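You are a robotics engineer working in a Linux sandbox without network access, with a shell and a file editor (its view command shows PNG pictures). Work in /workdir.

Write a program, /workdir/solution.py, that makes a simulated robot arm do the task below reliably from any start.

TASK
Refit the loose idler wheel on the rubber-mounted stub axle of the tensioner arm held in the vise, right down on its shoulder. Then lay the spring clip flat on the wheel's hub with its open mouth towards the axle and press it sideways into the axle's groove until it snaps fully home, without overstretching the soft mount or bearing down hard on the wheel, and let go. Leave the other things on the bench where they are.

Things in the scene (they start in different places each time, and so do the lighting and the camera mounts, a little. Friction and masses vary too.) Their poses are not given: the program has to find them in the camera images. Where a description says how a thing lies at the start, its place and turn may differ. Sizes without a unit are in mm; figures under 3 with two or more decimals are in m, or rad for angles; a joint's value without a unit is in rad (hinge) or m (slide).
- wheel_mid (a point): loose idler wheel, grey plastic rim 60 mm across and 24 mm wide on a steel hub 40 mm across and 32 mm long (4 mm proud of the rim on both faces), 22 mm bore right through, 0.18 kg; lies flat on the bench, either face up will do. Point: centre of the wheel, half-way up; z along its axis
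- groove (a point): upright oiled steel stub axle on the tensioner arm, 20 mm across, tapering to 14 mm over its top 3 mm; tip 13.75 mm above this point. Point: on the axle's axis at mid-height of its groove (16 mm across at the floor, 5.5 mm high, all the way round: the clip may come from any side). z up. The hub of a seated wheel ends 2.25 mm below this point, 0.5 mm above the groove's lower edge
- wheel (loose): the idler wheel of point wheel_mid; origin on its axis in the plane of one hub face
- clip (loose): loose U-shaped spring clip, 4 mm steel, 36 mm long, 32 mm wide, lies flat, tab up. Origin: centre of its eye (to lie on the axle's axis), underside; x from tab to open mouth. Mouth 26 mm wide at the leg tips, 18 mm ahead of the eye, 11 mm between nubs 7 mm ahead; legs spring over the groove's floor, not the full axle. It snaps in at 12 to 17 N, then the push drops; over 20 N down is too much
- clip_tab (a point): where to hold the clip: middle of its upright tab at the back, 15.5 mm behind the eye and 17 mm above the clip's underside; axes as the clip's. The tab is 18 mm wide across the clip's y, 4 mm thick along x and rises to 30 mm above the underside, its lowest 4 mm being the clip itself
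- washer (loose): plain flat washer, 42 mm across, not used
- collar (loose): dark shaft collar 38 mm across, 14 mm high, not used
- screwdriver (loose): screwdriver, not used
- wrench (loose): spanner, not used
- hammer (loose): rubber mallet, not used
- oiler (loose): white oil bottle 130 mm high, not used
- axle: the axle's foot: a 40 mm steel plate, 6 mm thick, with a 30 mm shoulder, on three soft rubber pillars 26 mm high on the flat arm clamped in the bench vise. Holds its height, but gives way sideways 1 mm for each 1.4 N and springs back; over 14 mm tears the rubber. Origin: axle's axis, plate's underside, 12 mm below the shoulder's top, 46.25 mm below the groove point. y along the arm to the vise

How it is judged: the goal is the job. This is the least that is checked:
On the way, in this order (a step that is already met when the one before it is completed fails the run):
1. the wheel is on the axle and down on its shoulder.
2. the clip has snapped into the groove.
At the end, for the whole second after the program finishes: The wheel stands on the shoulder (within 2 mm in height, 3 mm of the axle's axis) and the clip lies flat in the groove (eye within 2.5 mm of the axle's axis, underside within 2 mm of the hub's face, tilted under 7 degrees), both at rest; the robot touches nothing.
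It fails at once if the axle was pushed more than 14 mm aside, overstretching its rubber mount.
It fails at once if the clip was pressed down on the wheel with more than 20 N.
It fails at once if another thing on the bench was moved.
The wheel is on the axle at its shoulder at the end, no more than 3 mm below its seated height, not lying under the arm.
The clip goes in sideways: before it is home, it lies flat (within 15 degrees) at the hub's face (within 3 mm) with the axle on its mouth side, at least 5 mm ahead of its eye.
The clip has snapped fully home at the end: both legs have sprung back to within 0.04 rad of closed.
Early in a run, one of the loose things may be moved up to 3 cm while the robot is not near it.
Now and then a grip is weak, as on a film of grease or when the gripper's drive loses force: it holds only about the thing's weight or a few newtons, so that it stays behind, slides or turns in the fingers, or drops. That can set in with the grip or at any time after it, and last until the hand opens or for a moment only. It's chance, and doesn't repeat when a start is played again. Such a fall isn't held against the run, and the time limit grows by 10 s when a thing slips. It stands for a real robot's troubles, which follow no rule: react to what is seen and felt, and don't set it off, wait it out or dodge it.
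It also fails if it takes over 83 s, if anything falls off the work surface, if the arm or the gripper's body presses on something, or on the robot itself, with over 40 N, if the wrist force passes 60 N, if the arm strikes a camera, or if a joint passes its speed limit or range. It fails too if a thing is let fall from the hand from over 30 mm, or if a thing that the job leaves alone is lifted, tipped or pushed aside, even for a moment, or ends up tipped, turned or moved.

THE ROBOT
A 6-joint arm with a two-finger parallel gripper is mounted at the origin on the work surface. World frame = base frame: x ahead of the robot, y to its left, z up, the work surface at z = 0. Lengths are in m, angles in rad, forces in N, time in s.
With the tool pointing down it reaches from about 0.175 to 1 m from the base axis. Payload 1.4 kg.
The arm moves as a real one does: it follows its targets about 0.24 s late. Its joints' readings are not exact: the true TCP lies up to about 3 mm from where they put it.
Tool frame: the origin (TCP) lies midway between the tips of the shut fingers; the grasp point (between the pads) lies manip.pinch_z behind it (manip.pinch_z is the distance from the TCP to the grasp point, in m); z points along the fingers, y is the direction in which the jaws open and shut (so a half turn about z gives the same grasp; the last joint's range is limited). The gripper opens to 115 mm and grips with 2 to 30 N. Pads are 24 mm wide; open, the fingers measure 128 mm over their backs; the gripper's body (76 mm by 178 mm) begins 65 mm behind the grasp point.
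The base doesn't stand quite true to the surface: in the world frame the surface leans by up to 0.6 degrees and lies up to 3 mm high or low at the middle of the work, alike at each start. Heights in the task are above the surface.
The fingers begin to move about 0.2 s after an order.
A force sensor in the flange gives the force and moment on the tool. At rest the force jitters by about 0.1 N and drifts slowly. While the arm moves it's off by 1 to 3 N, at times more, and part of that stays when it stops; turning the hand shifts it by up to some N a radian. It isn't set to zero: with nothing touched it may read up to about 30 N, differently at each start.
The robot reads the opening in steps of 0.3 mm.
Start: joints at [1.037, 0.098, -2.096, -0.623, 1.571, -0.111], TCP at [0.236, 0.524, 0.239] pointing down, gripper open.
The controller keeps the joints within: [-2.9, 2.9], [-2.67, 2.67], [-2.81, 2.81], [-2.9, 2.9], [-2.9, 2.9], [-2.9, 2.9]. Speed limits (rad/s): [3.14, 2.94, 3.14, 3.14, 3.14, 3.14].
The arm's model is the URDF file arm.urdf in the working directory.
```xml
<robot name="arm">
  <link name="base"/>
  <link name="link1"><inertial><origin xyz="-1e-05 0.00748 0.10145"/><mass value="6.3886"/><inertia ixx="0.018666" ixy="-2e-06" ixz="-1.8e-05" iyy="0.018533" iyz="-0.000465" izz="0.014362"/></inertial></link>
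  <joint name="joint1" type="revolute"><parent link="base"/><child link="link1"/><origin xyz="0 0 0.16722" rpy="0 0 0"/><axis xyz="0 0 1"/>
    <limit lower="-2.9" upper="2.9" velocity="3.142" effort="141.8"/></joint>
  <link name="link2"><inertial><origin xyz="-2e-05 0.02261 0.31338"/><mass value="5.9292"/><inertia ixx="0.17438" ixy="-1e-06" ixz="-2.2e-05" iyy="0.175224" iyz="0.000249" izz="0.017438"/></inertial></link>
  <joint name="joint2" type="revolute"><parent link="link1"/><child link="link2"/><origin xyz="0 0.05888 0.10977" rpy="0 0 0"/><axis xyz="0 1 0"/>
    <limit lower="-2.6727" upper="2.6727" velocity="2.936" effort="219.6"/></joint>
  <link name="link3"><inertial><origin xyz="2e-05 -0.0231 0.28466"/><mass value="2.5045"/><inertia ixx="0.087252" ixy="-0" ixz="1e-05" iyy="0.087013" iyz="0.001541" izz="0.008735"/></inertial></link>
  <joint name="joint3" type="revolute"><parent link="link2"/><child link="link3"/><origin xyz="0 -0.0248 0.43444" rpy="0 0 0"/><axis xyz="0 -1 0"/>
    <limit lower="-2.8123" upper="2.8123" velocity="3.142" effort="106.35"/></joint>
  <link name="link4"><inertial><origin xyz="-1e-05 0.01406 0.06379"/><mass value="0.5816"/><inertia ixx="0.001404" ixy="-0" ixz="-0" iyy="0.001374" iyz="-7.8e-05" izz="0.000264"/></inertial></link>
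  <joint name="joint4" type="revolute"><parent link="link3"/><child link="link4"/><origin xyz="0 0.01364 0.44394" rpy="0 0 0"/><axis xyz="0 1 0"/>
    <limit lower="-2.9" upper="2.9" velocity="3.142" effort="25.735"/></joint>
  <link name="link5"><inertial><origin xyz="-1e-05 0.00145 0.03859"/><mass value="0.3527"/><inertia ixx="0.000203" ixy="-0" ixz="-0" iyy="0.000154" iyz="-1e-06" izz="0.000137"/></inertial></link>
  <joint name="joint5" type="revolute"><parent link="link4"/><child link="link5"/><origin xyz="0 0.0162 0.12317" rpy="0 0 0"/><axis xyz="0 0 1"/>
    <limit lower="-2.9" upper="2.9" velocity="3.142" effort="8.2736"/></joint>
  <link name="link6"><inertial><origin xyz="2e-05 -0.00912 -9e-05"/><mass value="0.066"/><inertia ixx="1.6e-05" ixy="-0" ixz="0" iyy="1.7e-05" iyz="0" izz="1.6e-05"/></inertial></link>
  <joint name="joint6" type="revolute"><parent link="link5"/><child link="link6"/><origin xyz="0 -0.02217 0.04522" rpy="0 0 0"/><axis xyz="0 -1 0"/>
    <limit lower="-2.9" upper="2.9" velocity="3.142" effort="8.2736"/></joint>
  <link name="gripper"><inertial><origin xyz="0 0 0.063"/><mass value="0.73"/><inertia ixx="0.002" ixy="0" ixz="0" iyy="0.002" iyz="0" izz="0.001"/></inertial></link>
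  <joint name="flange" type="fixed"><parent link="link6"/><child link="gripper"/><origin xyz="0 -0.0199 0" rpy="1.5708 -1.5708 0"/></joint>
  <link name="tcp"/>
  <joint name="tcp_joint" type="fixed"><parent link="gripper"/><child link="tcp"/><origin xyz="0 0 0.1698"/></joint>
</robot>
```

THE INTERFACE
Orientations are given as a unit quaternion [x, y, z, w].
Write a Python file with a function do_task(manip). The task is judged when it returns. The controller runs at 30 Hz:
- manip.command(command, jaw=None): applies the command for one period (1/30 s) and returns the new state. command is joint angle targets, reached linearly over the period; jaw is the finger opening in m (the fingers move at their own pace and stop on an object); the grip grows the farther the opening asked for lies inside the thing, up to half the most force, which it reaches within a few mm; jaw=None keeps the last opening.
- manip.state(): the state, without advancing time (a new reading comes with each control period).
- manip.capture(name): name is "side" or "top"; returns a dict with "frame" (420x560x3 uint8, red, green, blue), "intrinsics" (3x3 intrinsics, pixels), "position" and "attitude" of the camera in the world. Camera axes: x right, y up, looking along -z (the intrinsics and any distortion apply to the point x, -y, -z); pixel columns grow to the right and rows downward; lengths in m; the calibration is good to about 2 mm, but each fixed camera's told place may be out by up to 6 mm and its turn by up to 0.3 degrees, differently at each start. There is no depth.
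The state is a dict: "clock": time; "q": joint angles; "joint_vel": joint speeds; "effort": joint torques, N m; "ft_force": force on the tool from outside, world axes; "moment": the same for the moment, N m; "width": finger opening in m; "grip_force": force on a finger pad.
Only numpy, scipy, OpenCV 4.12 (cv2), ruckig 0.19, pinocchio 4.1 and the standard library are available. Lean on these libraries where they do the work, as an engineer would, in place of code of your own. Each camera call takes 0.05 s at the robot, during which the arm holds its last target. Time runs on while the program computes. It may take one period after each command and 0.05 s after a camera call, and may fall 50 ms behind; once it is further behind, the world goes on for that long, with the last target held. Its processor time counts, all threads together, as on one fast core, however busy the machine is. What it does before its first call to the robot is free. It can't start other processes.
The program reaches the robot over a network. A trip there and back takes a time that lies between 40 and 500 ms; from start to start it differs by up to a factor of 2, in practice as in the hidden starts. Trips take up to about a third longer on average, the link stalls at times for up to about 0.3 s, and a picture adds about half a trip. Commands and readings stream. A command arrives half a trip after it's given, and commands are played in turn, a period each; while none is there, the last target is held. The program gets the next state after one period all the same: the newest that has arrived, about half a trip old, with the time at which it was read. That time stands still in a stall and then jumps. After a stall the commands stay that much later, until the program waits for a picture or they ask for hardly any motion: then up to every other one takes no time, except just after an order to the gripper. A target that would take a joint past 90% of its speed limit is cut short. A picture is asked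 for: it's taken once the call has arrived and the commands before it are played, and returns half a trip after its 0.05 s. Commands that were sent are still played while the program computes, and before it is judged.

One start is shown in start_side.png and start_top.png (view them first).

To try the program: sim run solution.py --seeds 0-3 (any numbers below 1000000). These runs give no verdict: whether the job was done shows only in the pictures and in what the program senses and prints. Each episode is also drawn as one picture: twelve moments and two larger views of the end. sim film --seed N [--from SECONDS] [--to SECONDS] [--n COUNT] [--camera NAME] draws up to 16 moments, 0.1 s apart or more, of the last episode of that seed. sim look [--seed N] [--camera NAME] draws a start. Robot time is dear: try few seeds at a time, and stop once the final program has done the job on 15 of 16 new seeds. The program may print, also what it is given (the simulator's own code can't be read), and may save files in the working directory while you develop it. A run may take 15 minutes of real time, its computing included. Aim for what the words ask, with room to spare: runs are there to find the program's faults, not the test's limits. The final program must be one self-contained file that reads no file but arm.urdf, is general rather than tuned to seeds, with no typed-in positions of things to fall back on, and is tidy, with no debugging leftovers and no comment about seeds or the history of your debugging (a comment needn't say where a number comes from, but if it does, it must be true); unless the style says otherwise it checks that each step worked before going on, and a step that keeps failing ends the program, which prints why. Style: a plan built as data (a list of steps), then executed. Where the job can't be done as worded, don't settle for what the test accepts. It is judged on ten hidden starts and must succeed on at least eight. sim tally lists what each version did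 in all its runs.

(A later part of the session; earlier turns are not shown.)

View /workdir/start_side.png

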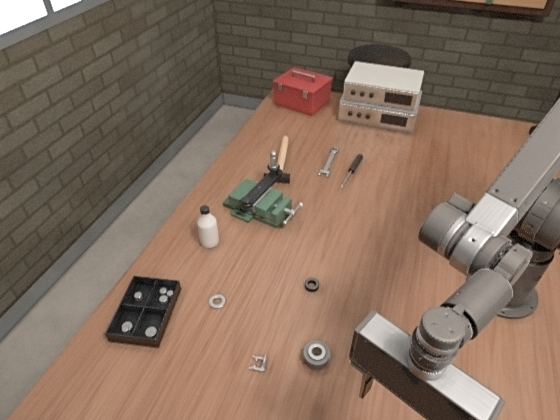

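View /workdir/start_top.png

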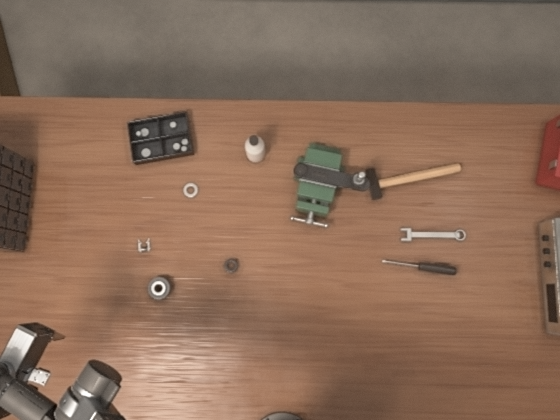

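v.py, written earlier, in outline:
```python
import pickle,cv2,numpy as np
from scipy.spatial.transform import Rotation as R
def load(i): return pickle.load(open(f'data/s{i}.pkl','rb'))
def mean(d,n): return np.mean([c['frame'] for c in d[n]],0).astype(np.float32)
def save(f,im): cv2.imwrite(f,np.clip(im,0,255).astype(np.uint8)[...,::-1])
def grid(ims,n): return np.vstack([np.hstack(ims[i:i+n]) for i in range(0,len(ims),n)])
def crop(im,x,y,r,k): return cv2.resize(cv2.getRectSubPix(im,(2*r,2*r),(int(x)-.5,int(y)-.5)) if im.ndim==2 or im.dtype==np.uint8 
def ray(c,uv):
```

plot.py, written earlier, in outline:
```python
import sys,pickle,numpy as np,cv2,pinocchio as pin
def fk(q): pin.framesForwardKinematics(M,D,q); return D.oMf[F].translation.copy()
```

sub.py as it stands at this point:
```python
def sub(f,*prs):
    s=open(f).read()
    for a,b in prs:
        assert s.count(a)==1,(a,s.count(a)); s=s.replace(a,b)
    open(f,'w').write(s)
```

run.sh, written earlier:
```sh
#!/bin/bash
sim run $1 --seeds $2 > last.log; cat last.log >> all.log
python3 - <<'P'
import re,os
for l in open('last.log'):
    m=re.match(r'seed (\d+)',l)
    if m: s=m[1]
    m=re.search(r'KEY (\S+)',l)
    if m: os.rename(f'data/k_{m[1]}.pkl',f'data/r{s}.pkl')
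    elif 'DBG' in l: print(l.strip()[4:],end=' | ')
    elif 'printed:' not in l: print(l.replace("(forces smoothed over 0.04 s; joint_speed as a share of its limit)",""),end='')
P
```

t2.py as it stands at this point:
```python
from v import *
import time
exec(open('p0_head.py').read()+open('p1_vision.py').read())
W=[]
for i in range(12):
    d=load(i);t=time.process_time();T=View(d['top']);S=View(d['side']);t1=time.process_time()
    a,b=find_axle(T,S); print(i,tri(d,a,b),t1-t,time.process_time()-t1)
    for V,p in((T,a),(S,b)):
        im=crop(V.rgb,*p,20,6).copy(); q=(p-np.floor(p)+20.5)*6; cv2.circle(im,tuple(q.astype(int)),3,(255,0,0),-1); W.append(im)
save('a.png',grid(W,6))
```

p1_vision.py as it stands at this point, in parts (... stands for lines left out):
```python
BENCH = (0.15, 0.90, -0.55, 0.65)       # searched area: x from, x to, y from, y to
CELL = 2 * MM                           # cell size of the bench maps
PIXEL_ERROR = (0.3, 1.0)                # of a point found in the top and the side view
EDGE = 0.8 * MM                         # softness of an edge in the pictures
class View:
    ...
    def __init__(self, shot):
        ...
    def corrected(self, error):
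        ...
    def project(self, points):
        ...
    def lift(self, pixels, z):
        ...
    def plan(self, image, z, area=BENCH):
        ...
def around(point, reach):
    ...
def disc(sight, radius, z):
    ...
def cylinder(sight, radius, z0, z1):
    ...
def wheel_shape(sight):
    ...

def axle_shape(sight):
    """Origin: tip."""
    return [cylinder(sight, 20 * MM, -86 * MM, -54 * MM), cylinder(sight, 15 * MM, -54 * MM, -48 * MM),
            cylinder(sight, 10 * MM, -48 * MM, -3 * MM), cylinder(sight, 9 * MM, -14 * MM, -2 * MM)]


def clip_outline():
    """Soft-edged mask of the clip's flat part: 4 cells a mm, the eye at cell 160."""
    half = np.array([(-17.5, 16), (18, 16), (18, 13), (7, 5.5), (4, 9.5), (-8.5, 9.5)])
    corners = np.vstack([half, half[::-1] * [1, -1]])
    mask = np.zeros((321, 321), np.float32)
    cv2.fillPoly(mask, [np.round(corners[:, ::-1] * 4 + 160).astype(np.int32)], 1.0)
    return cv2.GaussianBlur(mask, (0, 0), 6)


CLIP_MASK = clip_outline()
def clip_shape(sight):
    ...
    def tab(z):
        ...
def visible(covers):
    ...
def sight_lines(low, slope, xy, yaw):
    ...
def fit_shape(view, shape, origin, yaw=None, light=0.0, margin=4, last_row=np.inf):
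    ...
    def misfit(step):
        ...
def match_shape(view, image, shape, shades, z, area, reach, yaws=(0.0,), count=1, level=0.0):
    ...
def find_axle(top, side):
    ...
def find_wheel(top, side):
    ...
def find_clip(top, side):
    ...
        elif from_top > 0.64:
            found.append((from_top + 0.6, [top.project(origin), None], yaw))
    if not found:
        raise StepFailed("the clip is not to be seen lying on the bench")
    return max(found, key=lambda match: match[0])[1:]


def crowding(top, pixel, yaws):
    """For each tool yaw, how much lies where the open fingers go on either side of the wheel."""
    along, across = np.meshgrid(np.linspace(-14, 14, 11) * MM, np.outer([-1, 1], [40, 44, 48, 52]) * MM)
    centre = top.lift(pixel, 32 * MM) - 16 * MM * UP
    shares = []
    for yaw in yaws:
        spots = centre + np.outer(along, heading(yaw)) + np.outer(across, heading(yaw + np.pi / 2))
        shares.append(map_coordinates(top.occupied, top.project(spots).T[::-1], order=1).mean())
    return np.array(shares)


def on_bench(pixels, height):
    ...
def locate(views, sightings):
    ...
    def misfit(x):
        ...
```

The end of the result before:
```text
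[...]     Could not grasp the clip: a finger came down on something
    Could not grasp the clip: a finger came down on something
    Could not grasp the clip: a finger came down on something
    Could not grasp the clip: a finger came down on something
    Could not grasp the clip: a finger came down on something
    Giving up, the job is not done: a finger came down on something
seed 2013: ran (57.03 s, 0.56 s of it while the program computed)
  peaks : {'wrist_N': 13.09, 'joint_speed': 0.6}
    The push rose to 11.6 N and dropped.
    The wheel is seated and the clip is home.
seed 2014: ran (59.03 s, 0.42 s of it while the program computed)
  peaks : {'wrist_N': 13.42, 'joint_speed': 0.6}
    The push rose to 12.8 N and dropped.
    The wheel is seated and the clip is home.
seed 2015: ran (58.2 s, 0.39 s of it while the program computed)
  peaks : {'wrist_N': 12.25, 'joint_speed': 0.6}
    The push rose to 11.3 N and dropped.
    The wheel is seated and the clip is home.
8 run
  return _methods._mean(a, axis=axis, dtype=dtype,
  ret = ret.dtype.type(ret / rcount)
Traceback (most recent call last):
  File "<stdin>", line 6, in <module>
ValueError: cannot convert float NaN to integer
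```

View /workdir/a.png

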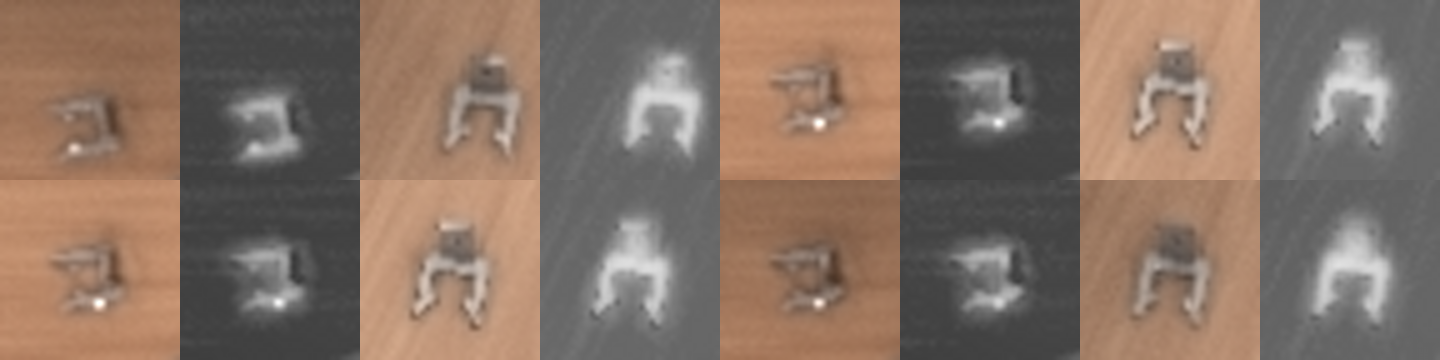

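```bash
cd /workdir; cp solution.py solution_v1.txt; cat > ends.py <<'E'
import cv2,glob,sys,numpy as np
A=[]
for s in range(int(sys.argv[1]),int(sys.argv[1])+16):
    im=cv2.imread(sorted(glob.glob(f'pics/film_*_{s}.png'))[0])[675:,600:]
    b,g,r=np.moveaxis(im.astype(int),2,0);m=(2*g-r-b>22)&(g>r);m[:150]=0;m[:,:220]=0
    y,x=[int(np.median(v)) for v in np.nonzero(m)]
    c=cv2.resize(im[y-85:y+5,x-35:x+55],None,fx=4,fy=4,interpolation=2);cv2.putText(c,str(s),(5,20),0,.6,(0,255,255),2);A.append(c)
cv2.imwrite('a.png',np.vstack([np.hstack(A[i:i+4]) for i in range(0,16,4)]))
E
python3 ends.py 2000; cp pics/film_*_2012.png b.png; for s in 2012 2005-2006 2011; do ./run.sh exp.py $s; done
```

View /workdir/b.png

```text
seed 2012: ran (60.31 s, 1.13 s of it while the program computed)
  peaks : {'wrist_N': 12.82, 'joint_speed': 0.6}
see the axle 0.0 | tip [ 543.6 -234.1  142.3] | feel the axle 0.0 | pinch -1.9 -1.3 w 19.8 g 15.0 | pinch -1.6 -1.5 w 19.8 g 15.0 | tip [ 542.6 -236.9  150.9] | see the wheel 12.1 | wheel [500.5 174.5  31. ] | grasp the wheel 12.1 | pinch 0.0 -0.1 w 59.4 g 15.0 | twist -45 13 | pinch -1.8 -0.2 w 60.0 g 15.0 | fit the wheel 20.1 | seat -0.2 | check the wheel 27.5 | hub -0.02 | see the clip 30.4 | clip [6.538e+02 1.627e+02 2.000e-01] 0.83 | grasp the clip 30.4 |     Could not grasp the clip: a finger came down on something
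see the clip 36.2 | clip [6.538e+02 1.627e+02 2.000e-01] 0.83 | grasp the clip 36.2 |     Could not grasp the clip: a finger came down on something
see the clip 42.0 | clip [6.538e+02 1.627e+02 2.000e-01] 0.83 | grasp the clip 42.0 |     Could not grasp the clip: a finger came down on something
see the clip 47.5 | clip [6.537e+02 1.627e+02 2.000e-01] 0.83 | grasp the clip 47.5 |     Could not grasp the clip: a finger came down on something
see the clip 53.1 | clip [6.538e+02 1.627e+02 2.000e-01] 0.83 | grasp the clip 53.1 |     Could not grasp the clip: a finger came down on something
    Giving up, the job is not done: a finger came down on something
seed 2012 drawn, picture: /workdir/pics/film_119_2012.png
1 run
seed 2005: ran (56.09 s, 0.48 s of it while the program computed)
  peaks : {'wrist_N': 12.62, 'joint_speed': 0.6}
see the axle 0.0 | tip [579.2 -88.9 152.3] | feel the axle 0.0 | pinch -3.1 -1.9 w 21.8 g 1.7 | pinch 2.1 1.7 w 19.8 g 15.0 | tip [583.2 -90.2 152.9] | see the wheel 12.3 | wheel [561.7 186.   32. ] | grasp the wheel 12.3 | pinch 1.2 -0.1 w 60.3 g 15.0 | twist -45 13 | pinch -1.1 -0.2 w 58.3 g 15.0 | fit the wheel 20.0 | seat -0.4 | check the wheel 27.3 | hub -0.04 | see the clip 30.3 | clip [615.4 253.9  -0. ] 0.62 | grasp the clip 30.3 | cliptop 5.0 | pinch 0.0 -0.1 w 17.8 g 15.0 | lay the clip 38.0 | lay -0.49 | press the clip 44.6 |     The push rose to 12.4 N and dropped.
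push 12.4 8.7 eye 1.0 | check the clip 50.3 | tug -4.9 eye -5.2 slack -0.9 | home 2.2 eye 0.7 | let go 53.1 |     The wheel is seated and the clip is home.
seed 2006: ran (68.08 s, 0.57 s of it while the program computed)
  peaks : {'wrist_N': 12.89, 'joint_speed': 0.6}
see the axle 0.0 | tip [ 539.9 -132.6  142.9] | feel the axle 0.0 | pinch 0.2 -0.0 w 19.8 g 15.0 | pinch -3.8 -2.1 w 24.1 g 1.3 | tip [ 536.3 -134.5  149. ] | see the wheel 12.5 | wheel [629.1 179.4  32. ] | grasp the wheel 12.5 | pinch 1.3 -0.6 w 59.7 g 15.0 | twist -45 13 | pinch 1.4 0.4 w 60.0 g 15.0 | fit the wheel 20.7 | seat -0.6 | check the wheel 28.0 | hub -0.02 | see the clip 30.9 | clip [4.268e+02 2.127e+02 3.000e-01] 0.01 | grasp the clip 30.9 | cliptop 4.3 | pinch 0.2 0.1 w 17.8 g 15.0 | lay the clip 38.6 |     Could not lay the clip: it slipped out of the fingers when lifted
see the clip 41.0 | clip [4.268e+02 2.120e+02 3.000e-01] 0.02 | grasp the clip 41.0 | cliptop 4.2 | pinch 0.2 0.1 w 17.8 g 15.0 | lay the clip 48.8 | lay -0.39 | press the clip 55.9 |     The push rose to 12.8 N and dropped.
push 12.8 5.9 eye 1.7 | check the clip 61.7 | tug -4.0 eye -3.9 slack -0.1 | home 2.3 eye 1.0 | let go 65.0 |     The wheel is seated and the clip is home.
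seed 2005 drawn, picture: /workdir/pics/film_121_2005.png
seed 2006 drawn, picture: /workdir/pics/film_121_2006.png
2 run
seed 2011: ran (58.88 s, 0.53 s of it while the program computed)
  peaks : {'wrist_N': 12.45, 'joint_speed': 0.6}
see the axle 0.0 | tip [ 579.3 -271.8  152.8] | feel the axle 0.0 | pinch -0.4 -0.4 w 19.8 g 15.0 | pinch 2.1 1.8 w 19.8 g 15.0 | tip [ 581.8 -271.4  153.2] | see the wheel 13.1 | wheel [584.5 375.5  31.5] | grasp the wheel 13.1 | pinch -0.6 -0.4 w 59.7 g 15.0 | twist -45 13 | pinch -1.1 0.5 w 60.0 g 15.0 | fit the wheel 21.6 | seat -2.0 | check the wheel 29.8 | hub -0.03 | see the clip 32.8 | clip [540.2 133.9   0. ] 2.62 | grasp the clip 32.8 | cliptop 4.0 | pinch 1.2 0.1 w 17.8 g 15.0 | lay the clip 40.8 | lay -0.13 | press the clip 47.4 |     The push rose to 12.6 N and dropped.
push 12.6 8.5 eye 2.0 | check the clip 53.1 | tug -4.8 eye -3.7 slack 0.6 | home 2.3 eye 2.1 | let go 55.9 |     The wheel is seated and the clip is home.
seed 2011 drawn, picture: /workdir/pics/film_122_2011.png
1 run
```

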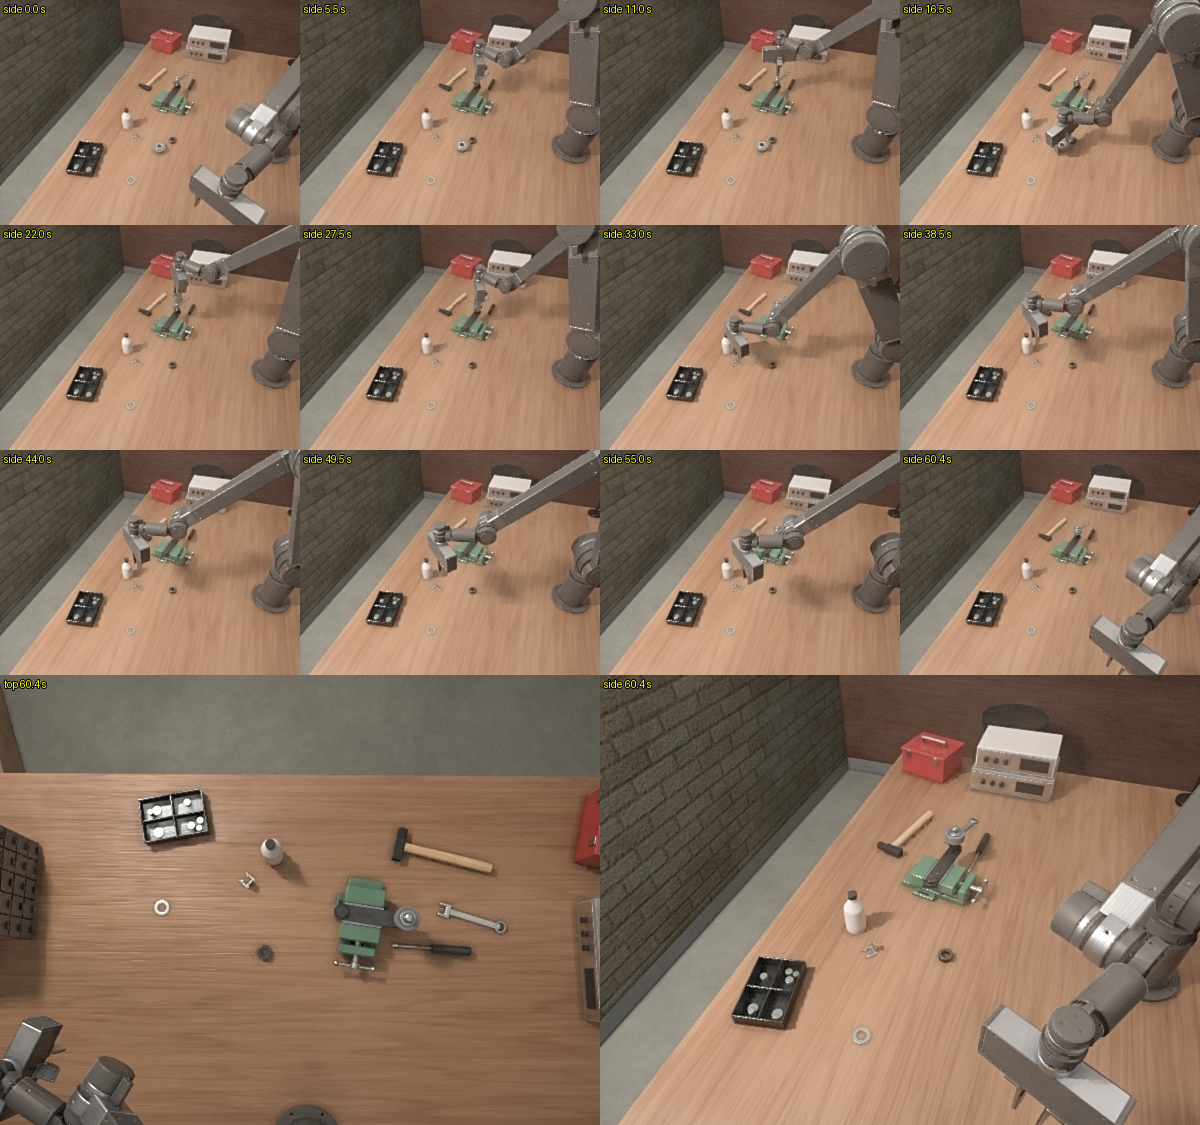

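View /workdir/a.png

```bash
cd /workdir; cat > t8.py <<'E'
from v import *
from plot import get
exec(open('solution.py').read())
def oil(T):
    sh=lambda s:[cylinder(s,.024,0,.09),cylinder(s,.011,.1,.13)]
    return match_shape(T,T.grey+T.light,sh,[0,1,.4],0,(.66,.82,-.02,.18),.06,level=.06)[0][1]
def gap(o,p,y):
    d=o-p;return np.linalg.norm(np.maximum(0,np.abs([d@heading(y),d@heading(y+np.pi/2)])-[.038,.089]))-.024
O=[];W=[];C=[]
sets=[(load(i)['top'][0],load(i)['side'][0]) for i in range(51)]+[(get(2012)['pics'][2][2],get(2012)['pics'][3][2])]
for a,b in sets:
    T,S=View(a),View(b);O.append(oil(T));W.append(T.lift(find_wheel(T,S)[0],.032));c,y=find_clip(T,S);C.append((T.lift(c[0],0),y))
gw=lambda o,w:min(gap(o,w,azimuth(w)+t) for t in np.linspace(-.785,.785,7))
gc=lambda o,c,y:gap(o,c-.021*heading(y),y)
print('wheel gaps',np.sort([gw(o,w) for o,w in zip(O,W)])[:5].round(3),'clip',np.sort([gc(o,*c) for o,c in zip(O,C)])[:5].round(3),'2012',gc(O[-1],*C[-1]))
r=np.random.default_rng(0);P=W[:-1]+[c for c,_ in C[:-1]];n=np.zeros(2)
for k in range(5000):
    o=O[r.integers(51)];p=P[r.integers(102)]+heading(r.uniform(0,6.3))*.025*(k%2);n+=[gw(o,p)<0,gc(o,p,r.uniform(0,6.3))<0]
print(n/5000)
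E
python3 t8.py; cmp solution.py solution_v1.txt && echo unchanged; sim tally | tail -12
```

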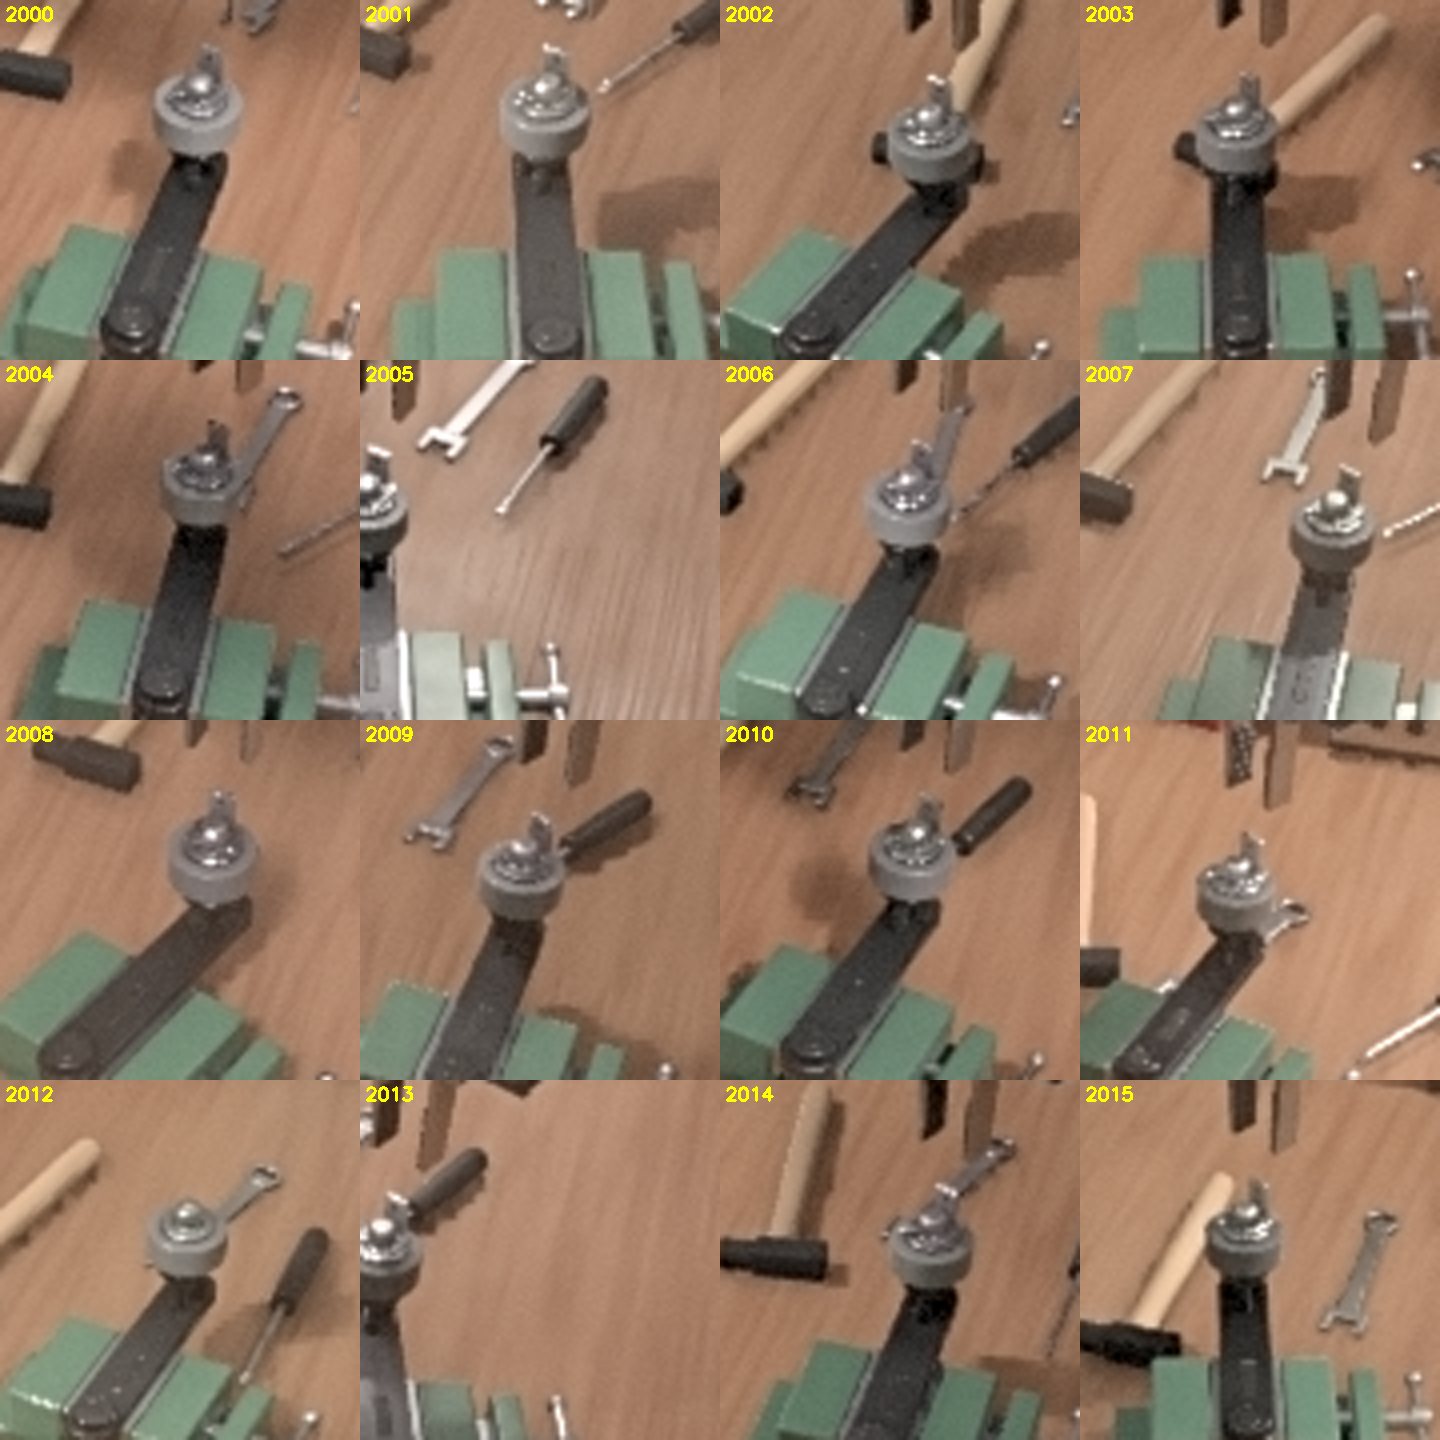

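```text
wheel gaps [0.065 0.069 0.071 0.074 0.074] clip [-0.015  0.03   0.101  0.106  0.11 ] 2012 -0.01458946809045606
[0.0002 0.0002]
unchanged
version 12, exp2.py: 1 runs, on seeds 18; peak wrist force 13 N, highest fall 0 mm, largest shift of a thing to be left alone 0 mm
version 13, exp2.py: 1 runs, on seeds 19; peak wrist force 11 N, highest fall 0 mm, largest shift of a thing to be left alone 0 mm
version 14, exp2.py: 1 runs, on seeds 20; peak wrist force 10 N, highest fall 45 mm, largest shift of a thing to be left alone 0 mm
version 15, exp2.py: 1 runs, on seeds 18; peak wrist force 12 N, highest fall 0 mm, largest shift of a thing to be left alone 0 mm
version 16, exp2.py: 1 runs, on seeds 19; peak wrist force 22 N, highest fall 38 mm, largest shift of a thing to be left alone 0 mm
version 17, exp2.py: 1 runs, on seeds 20; peak wrist force 12 N, highest fall 37 mm, largest shift of a thing to be left alone 0 mm
version 18, exp2.py: 1 runs, on seeds 18; peak wrist force 11 N, highest fall 0 mm, largest shift of a thing to be left alone 0 mm
version 19, exp2.py: 1 runs, on seeds 19; peak wrist force 14 N, highest fall 0 mm, largest shift of a thing to be left alone 0 mm
version 20, exp.py: 6 runs, on seeds 21-26; peak wrist force 13 N, highest fall 0 mm, largest shift of a thing to be left alone 0 mm
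version 21, solution.py: 8 runs, on seeds 1000-1007; peak wrist force 17 N, highest fall 1 mm, largest shift of a thing to be left alone 0 mm
version 22, solution.py as it stands: 16 runs, on seeds 2000-2015; peak wrist force 16 N, highest fall 13 mm, largest shift of a thing to be left alone 199 mm
version 23, exp.py: 4 runs, on seeds 2005-2006,2011-2012; peak wrist force 13 N, highest fall 0 mm, largest shift of a thing to be left alone 0 mm
```

```bash
cd /workdir; sim tally | head -12; python3 - <<'E'
import cv2,glob,numpy as np
A=[]
for s in range(2000,2016):
    im=cv2.imread(sorted(glob.glob(f'pics/film_*_{s}.png'))[0]).astype(np.float32)
    g=lambda t:np.clip(255-1000*(t[...,2]-t[...,0])/(t.sum(2)+10),0,255)
    a,b=g(im[:225,:300]),g(im[450:675,900:])
    c=cv2.resize(np.dstack([b,b,a])[55:,40:240],None,fx=1.9,fy=1.9,interpolation=2);cv2.putText(c,str(s),(5,20),0,.6,(0,0,0),2);A.append(c)
cv2.imwrite('a.png',np.vstack([np.hstack(A[i:i+4]) for i in range(0,16,4)]).clip(0,255).astype(np.uint8))
E
```

View /workdir/a.png

```text
versions 1-11: 80 runs
version 12, exp2.py: 1 runs, on seeds 18; peak wrist force 13 N, highest fall 0 mm, largest shift of a thing to be left alone 0 mm
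version 13, exp2.py: 1 runs, on seeds 19; peak wrist force 11 N, highest fall 0 mm, largest shift of a thing to be left alone 0 mm
version 14, exp2.py: 1 runs, on seeds 20; peak wrist force 10 N, highest fall 45 mm, largest shift of a thing to be left alone 0 mm
version 15, exp2.py: 1 runs, on seeds 18; peak wrist force 12 N, highest fall 0 mm, largest shift of a thing to be left alone 0 mm
version 16, exp2.py: 1 runs, on seeds 19; peak wrist force 22 N, highest fall 38 mm, largest shift of a thing to be left alone 0 mm
version 17, exp2.py: 1 runs, on seeds 20; peak wrist force 12 N, highest fall 37 mm, largest shift of a thing to be left alone 0 mm
version 18, exp2.py: 1 runs, on seeds 18; peak wrist force 11 N, highest fall 0 mm, largest shift of a thing to be left alone 0 mm
version 19, exp2.py: 1 runs, on seeds 19; peak wrist force 14 N, highest fall 0 mm, largest shift of a thing to be left alone 0 mm
version 20, exp.py: 6 runs, on seeds 21-26; peak wrist force 13 N, highest fall 0 mm, largest shift of a thing to be left alone 0 mm
version 21, solution.py: 8 runs, on seeds 1000-1007; peak wrist force 17 N, highest fall 1 mm, largest shift of a thing to be left alone 0 mm
version 22, solution.py as it stands: 16 runs, on seeds 2000-2015; peak wrist force 16 N, highest fall 13 mm, largest shift of a thing to be left alone 199 mm
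```

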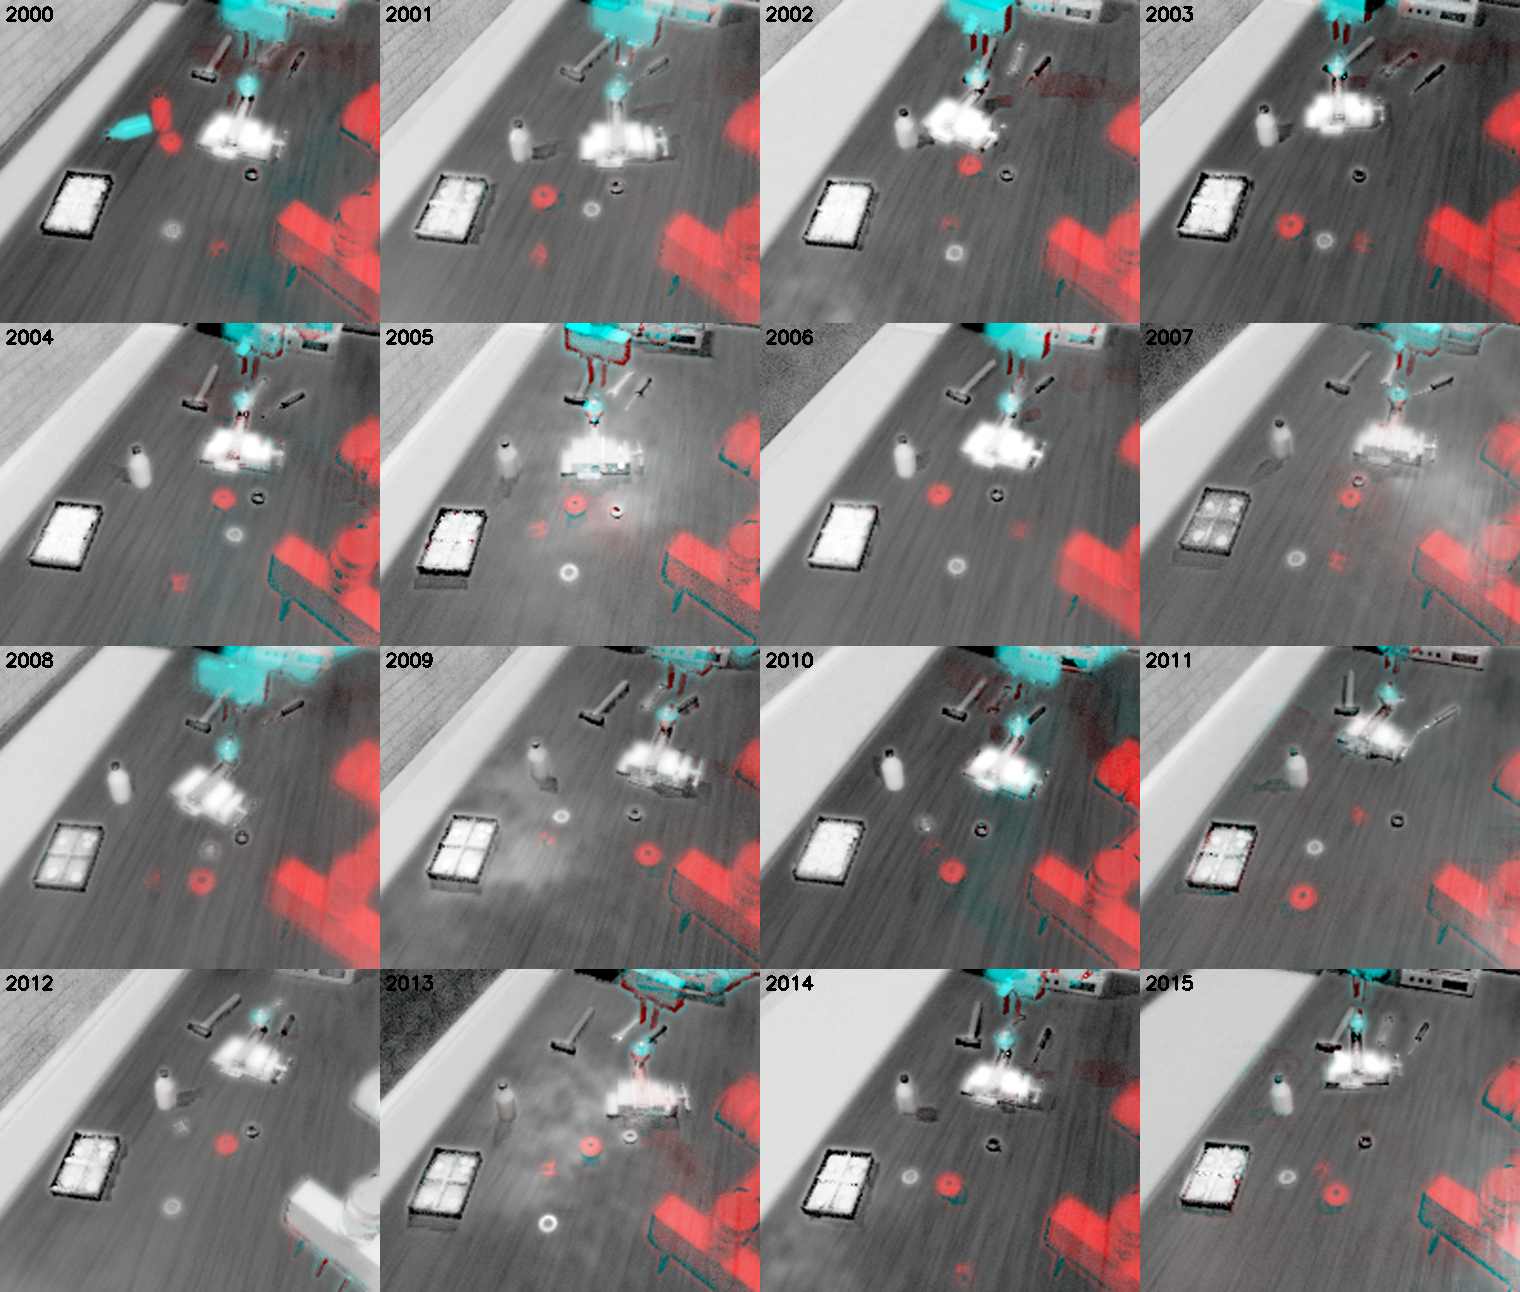

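```bash
cd /workdir; python3 - <<'E'
from sub import sub
sub('p1_vision.py',
("def clip_outline(",'''def oiler_shape(sight):
    """Origin: foot."""
    return [cylinder(sight, 24 * MM, 0.0, 90 * MM), cylinder(sight, 17 * MM, 90 * MM, 104 * MM),
            cylinder(sight, 11 * MM, 116 * MM, 130 * MM)]


def clip_outline('''),
("def crowding(",'''def find_oiler(top, side):
    """The pixel of the oil bottle's foot in each view."""
    found = []
    for score, origin, _ in match_shape(top, top.grey + top.light, oiler_shape, [0, 1, 1, 0.6], 0.0, BENCH,
                                        44 * MM, count=8, level=70 * MM):
        score, origin, _ = match_shape(top, top.grey + top.light, oiler_shape, [0, 0.9, 1, 0.5], 0.0,
                                       around(origin, 20 * MM), 50 * MM, level=70 * MM)[0]
        from_side, other, _ = match_shape(side, side.grey + side.light, oiler_shape, [0, 0.8, 1, 0], 0.0,
                                          around(origin, 20 * MM), 80 * MM, level=60 * MM)[0]
        found.append((score + from_side, [top.project(origin), side.project(other)]))
    print('DBG oil', sorted(round(f[0], 2) for f in found)[::-1][:4])
    score, pixels = max(found, key=lambda match: match[0])
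    if score < 1.0:
        raise StepFailed("the oil bottle is not to be seen")
    return pixels


def crowding('''))
E
cat > t9.py <<'E'
from v import *
from plot import get
import time
exec(open('p0_head.py').read()+open('p1_vision.py').read().replace("[:4])","[:4],end=' ')"))
sets=[(load(i)['top'][0],load(i)['side'][0]) for i in range(51)]+[(P[k][2],P[k+1][2]) for s in [*range(1,27),2005,2006,2011,2012] for P in [get(s)['pics']] for k in (2,)]
A=[];np.set_printoptions(precision=0,suppress=True)
for i,(a,b) in enumerate(sets):
    T,S=View(a),View(b);t=time.process_time();p=find_oiler(T,S);o,o2=T.lift(p[0],0),S.lift(p[1],0);print(i,o[:2]/MM,(o2-o)[:2]/MM,round(time.process_time()-t,2))
    if i in (0,1,8):
        c=np.floor(S.project(o2+.06*UP));im=crop(np.float32(b['frame']),*c,30,8).copy();f=lambda P:((S.project(P)-c+30.5)*8).astype(np.int32)
        for r,h in ((24,0),(24,90),(17,104),(11,130)): cv2.polylines(im,[f(np.array([o2+heading(t)*r*MM+h*MM*UP for t in np.linspace(0,6.3,30)]))],1,(255,0,0))
        A.append(np.vstack([im,crop(np.float32(b['frame']),*{0:(295,250),1:(247,255),8:(302,243)}[i],20,12)]))
save('a.png',np.hstack(A))
E
OMP_NUM_THREADS=1 python3 t9.py
```

View /workdir/a.png

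```text
DBG oil [1.85, 1.5, 1.11, 0.8] 0 [758.  92.] [-6.  2.] 0.05
DBG oil [1.85, 1.41, 1.04, 0.91] 1 [816.  84.] [  2. -10.] 0.06
DBG oil [1.76, 1.39, 1.13, 0.89] 2 [756. 134.] [ 2. -2.] 0.06
DBG oil [1.64, 1.24, 1.01, 0.91] 3 [786. 124.] [0. 0.] 0.06
DBG oil [1.79, 1.32, 1.0, 0.94] 4 [786.  54.] [2. 0.] 0.06
DBG oil [1.73, 1.37, 1.07, 1.06] 5 [812.  98.] [ 6. -2.] 0.06
DBG oil [1.87, 1.32, 1.05, 1.03] 6 [780. 106.] [ 2. -2.] 0.06
DBG oil [1.26, 1.24, 1.09, 1.0] 7 [812.  68.] [-12.   0.] 0.06
DBG oil [1.72, 1.3, 1.13, 1.0] 8 [772.  94.] [-2. -8.] 0.06
DBG oil [1.81, 1.36, 1.0, 0.97] 9 [764. 130.] [-10.   6.] 0.07
DBG oil [1.59, 1.4, 1.06, 1.03] 10 [884.  48.] [6. 4.] 0.06
DBG oil [1.8, 1.39, 1.13, 0.9] 11 [766. 114.] [14. -4.] 0.07
DBG oil [1.47, 1.36, 1.16, 0.97] 12 [742.  84.] [ 2. -8.] 0.06
DBG oil [1.78, 1.27, 1.07, 0.88] 13 [774. 124.] [-12.  -8.] 0.07
DBG oil [1.24, 1.07, 0.99, 0.81] 14 [556. 138.] [ 12. -10.] 0.06
DBG oil [1.14, 0.99, 0.86, 0.82] 15 [584. 342.] [ 6. -8.] 0.07
DBG oil [1.53, 1.12, 1.01, 0.96] 16 [758. 120.] [6. 0.] 0.06
DBG oil [1.83, 1.35, 1.18, 1.09] 17 [744. 114.] [  6. -10.] 0.06
DBG oil [1.86, 1.39, 1.1, 1.01] 18 [796.  80.] [-2.  2.] 0.07
DBG oil [1.67, 1.19, 1.0, 0.91] 19 [788. 122.] [  4. -12.] 0.07
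DBG oil [1.75, 1.3, 1.13, 0.96] 20 [804.  74.] [ 4. -0.] 0.06
DBG oil [1.33, 1.12, 0.97, 0.95] 21 [774.  58.] [-20.  -8.] 0.07
DBG oil [1.57, 1.24, 1.05, 1.0] 22 [788.  84.] [-2. -2.] 0.06
DBG oil [1.08, 1.06, 1.04, 0.85] 23 [762.  62.] [ 10. -20.] 0.06
DBG oil [1.78, 1.47, 1.14, 0.85] 24 [784.  94.] [  8. -12.] 0.07
DBG oil [1.19, 0.96, 0.95, 0.93] 25 [548. 142.] [12. -8.] 0.07
DBG oil [1.79, 1.38, 1.0, 0.99] 26 [740.  40.] [ 8. -8.] 0.05
DBG oil [1.26, 1.19, 0.98, 0.82] 27 [486. 242.] [-4.  6.] 0.05
DBG oil [1.27, 1.09, 1.06, 0.86] 28 [584. 302.] [ 4. -6.] 0.04
DBG oil [1.76, 1.32, 1.02, 1.0] 29 [744.  88.] [-4.  6.] 0.05
DBG oil [1.42, 1.39, 0.99, 0.98] 30 [740.  74.] [10. -2.] 0.05
DBG oil [1.84, 1.24, 1.17, 1.0] 31 [788.  62.] [ -8. -10.] 0.04
DBG oil [1.77, 1.29, 1.08, 0.97] 32 [816.  96.] [ 2. -8.] 0.04
DBG oil [1.88, 1.37, 1.06, 0.92] 33 [762. 140.] [-6.  0.] 0.04
DBG oil [1.09, 1.02, 1.02, 1.01] 34 [504. 236.] [ 0. 10.] 0.04
DBG oil [1.79, 1.33, 1.12, 1.09] 35 [808.  84.] [-10.   2.] 0.04
DBG oil [1.35, 1.34, 1.08, 0.83] 36 [532. 414.] [ 4. -2.] 0.04
DBG oil [1.82, 1.31, 0.83, 0.77] 37 [748.  98.] [ 2. -6.] 0.04
DBG oil [1.25, 1.05, 0.94, 0.87] 38 [552. 130.] [ -2. -10.] 0.04
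DBG oil [1.16, 0.93, 0.87, 0.86] 39 [558. 346.] [14. -2.] 0.04
DBG oil [1.85, 1.26, 1.06, 1.02] 40 [754.  82.] [10. -0.] 0.04
DBG oil [1.37, 1.28, 0.93, 0.73] 41 [740.  76.] [ -8. -16.] 0.04
DBG oil [1.26, 1.15, 0.94, 0.81] 42 [556. 268.] [8. 0.] 0.05
DBG oil [1.87, 1.35, 1.05, 0.88] 43 [762. 126.] [  4. -12.] 0.04
DBG oil [1.68, 1.33, 1.0, 0.97] 44 [772. 114.] [ -6. -10.] 0.05
DBG oil [1.85, 1.37, 0.99, 0.88] 45 [782.  38.] [-0.  8.] 0.04
DBG oil [1.85, 1.2, 1.07, 0.98] 46 [764.  82.] [2. 2.] 0.06
DBG oil [1.52, 1.31, 0.91, 0.89] 47 [824. 114.] [-20.  -8.] 0.05
DBG oil [1.82, 1.31, 0.91, 0.89] 48 [746.  96.] [-2.  4.] 0.05
DBG oil [1.76, 1.45, 1.28, 0.9] 49 [758. 116.] [-4. -8.] 0.06
DBG oil [1.56, 1.3, 1.07, 0.94] 50 [792.  60.] [-2.  4.] 0.04
DBG oil [1.46, 1.35, 1.3, 1.17] 51 [818.  42.] [ 4. 20.] 0.05
DBG oil [1.75, 1.36, 1.07, 0.86] 52 [756. 134.] [ 2. -2.] 0.05
DBG oil [1.62, 1.24, 1.01, 0.97] 53 [790. 126.] [-4. -2.] 0.04
DBG oil [1.8, 1.26, 1.09, 1.03] 54 [788.  54.] [0. 2.] 0.06
DBG oil [1.72, 1.35, 1.1, 1.07] 55 [812.  98.] [ 6. -2.] 0.05
DBG oil [1.88, 1.36, 1.08, 1.04] 56 [780. 106.] [ 2. -2.] 0.06
DBG oil [1.26, 1.24, 1.05, 1.04] 57 [810.  68.] [-10.   0.] 0.04
DBG oil [1.64, 1.27, 1.16, 0.94] 58 [774.  94.] [-2. -8.] 0.05
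DBG oil [1.8, 1.29, 1.11, 0.88] 59 [766. 130.] [-12.   6.] 0.06
DBG oil [1.62, 1.38, 1.11, 1.09] 60 [884.  48.] [8. 2.] 0.05
DBG oil [1.83, 1.5, 1.04, 0.98] 61 [766. 114.] [16. -4.] 0.05
DBG oil [1.47, 1.36, 1.07, 0.96] 62 [742.  84.] [ 2. -8.] 0.04
DBG oil [1.78, 1.26, 1.04, 0.91] 63 [774. 124.] [-12.  -8.] 0.05
DBG oil [1.24, 1.03, 0.99, 0.97] 64 [556. 138.] [ 12. -10.] 0.05
DBG oil [1.11, 1.02, 0.98, 0.82] 65 [572. 318.] [ 4. -6.] 0.05
DBG oil [1.44, 1.29, 1.02, 1.02] 66 [762. 124.] [ 6. -4.] 0.04
DBG oil [1.83, 1.35, 1.14, 0.92] 67 [744. 114.] [  6. -10.] 0.05
DBG oil [1.82, 1.39, 1.06, 1.06] 68 [798.  80.] [-4.  4.] 0.05
DBG oil [1.65, 1.08, 1.02, 1.01] 69 [788. 122.] [  4. -12.] 0.06
DBG oil [1.8, 1.33, 1.08, 0.95] 70 [806.  74.] [4. 2.] 0.05
DBG oil [1.31, 1.12, 0.97, 0.97] 71 [774.  58.] [-20.  -8.] 0.04
DBG oil [1.57, 1.26, 1.01, 0.98] 72 [790.  86.] [-4. -4.] 0.05
DBG oil [1.07, 1.06, 1.03, 1.03] 73 [762.  62.] [ 10. -20.] 0.05
DBG oil [1.78, 1.46, 1.14, 0.93] 74 [784.  94.] [  8. -12.] 0.06
DBG oil [1.19, 0.98, 0.96, 0.95] 75 [548. 142.] [12. -8.] 0.04
DBG oil [1.34, 1.3, 1.05, 0.9] 76 [720.  18.] [20. 20.] 0.06
DBG oil [1.41, 1.12, 1.09, 0.9] 77 [784. 108.] [-12.  -4.] 0.05
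DBG oil [1.74, 1.33, 1.08, 1.08] 78 [780. 112.] [-8. -2.] 0.05
DBG oil [1.8, 1.3, 1.07, 1.06] 79 [754.  62.] [-6. -0.] 0.05
DBG oil [1.68, 1.29, 1.16, 0.92] 80 [724.  96.] [0. 6.] 0.06
```

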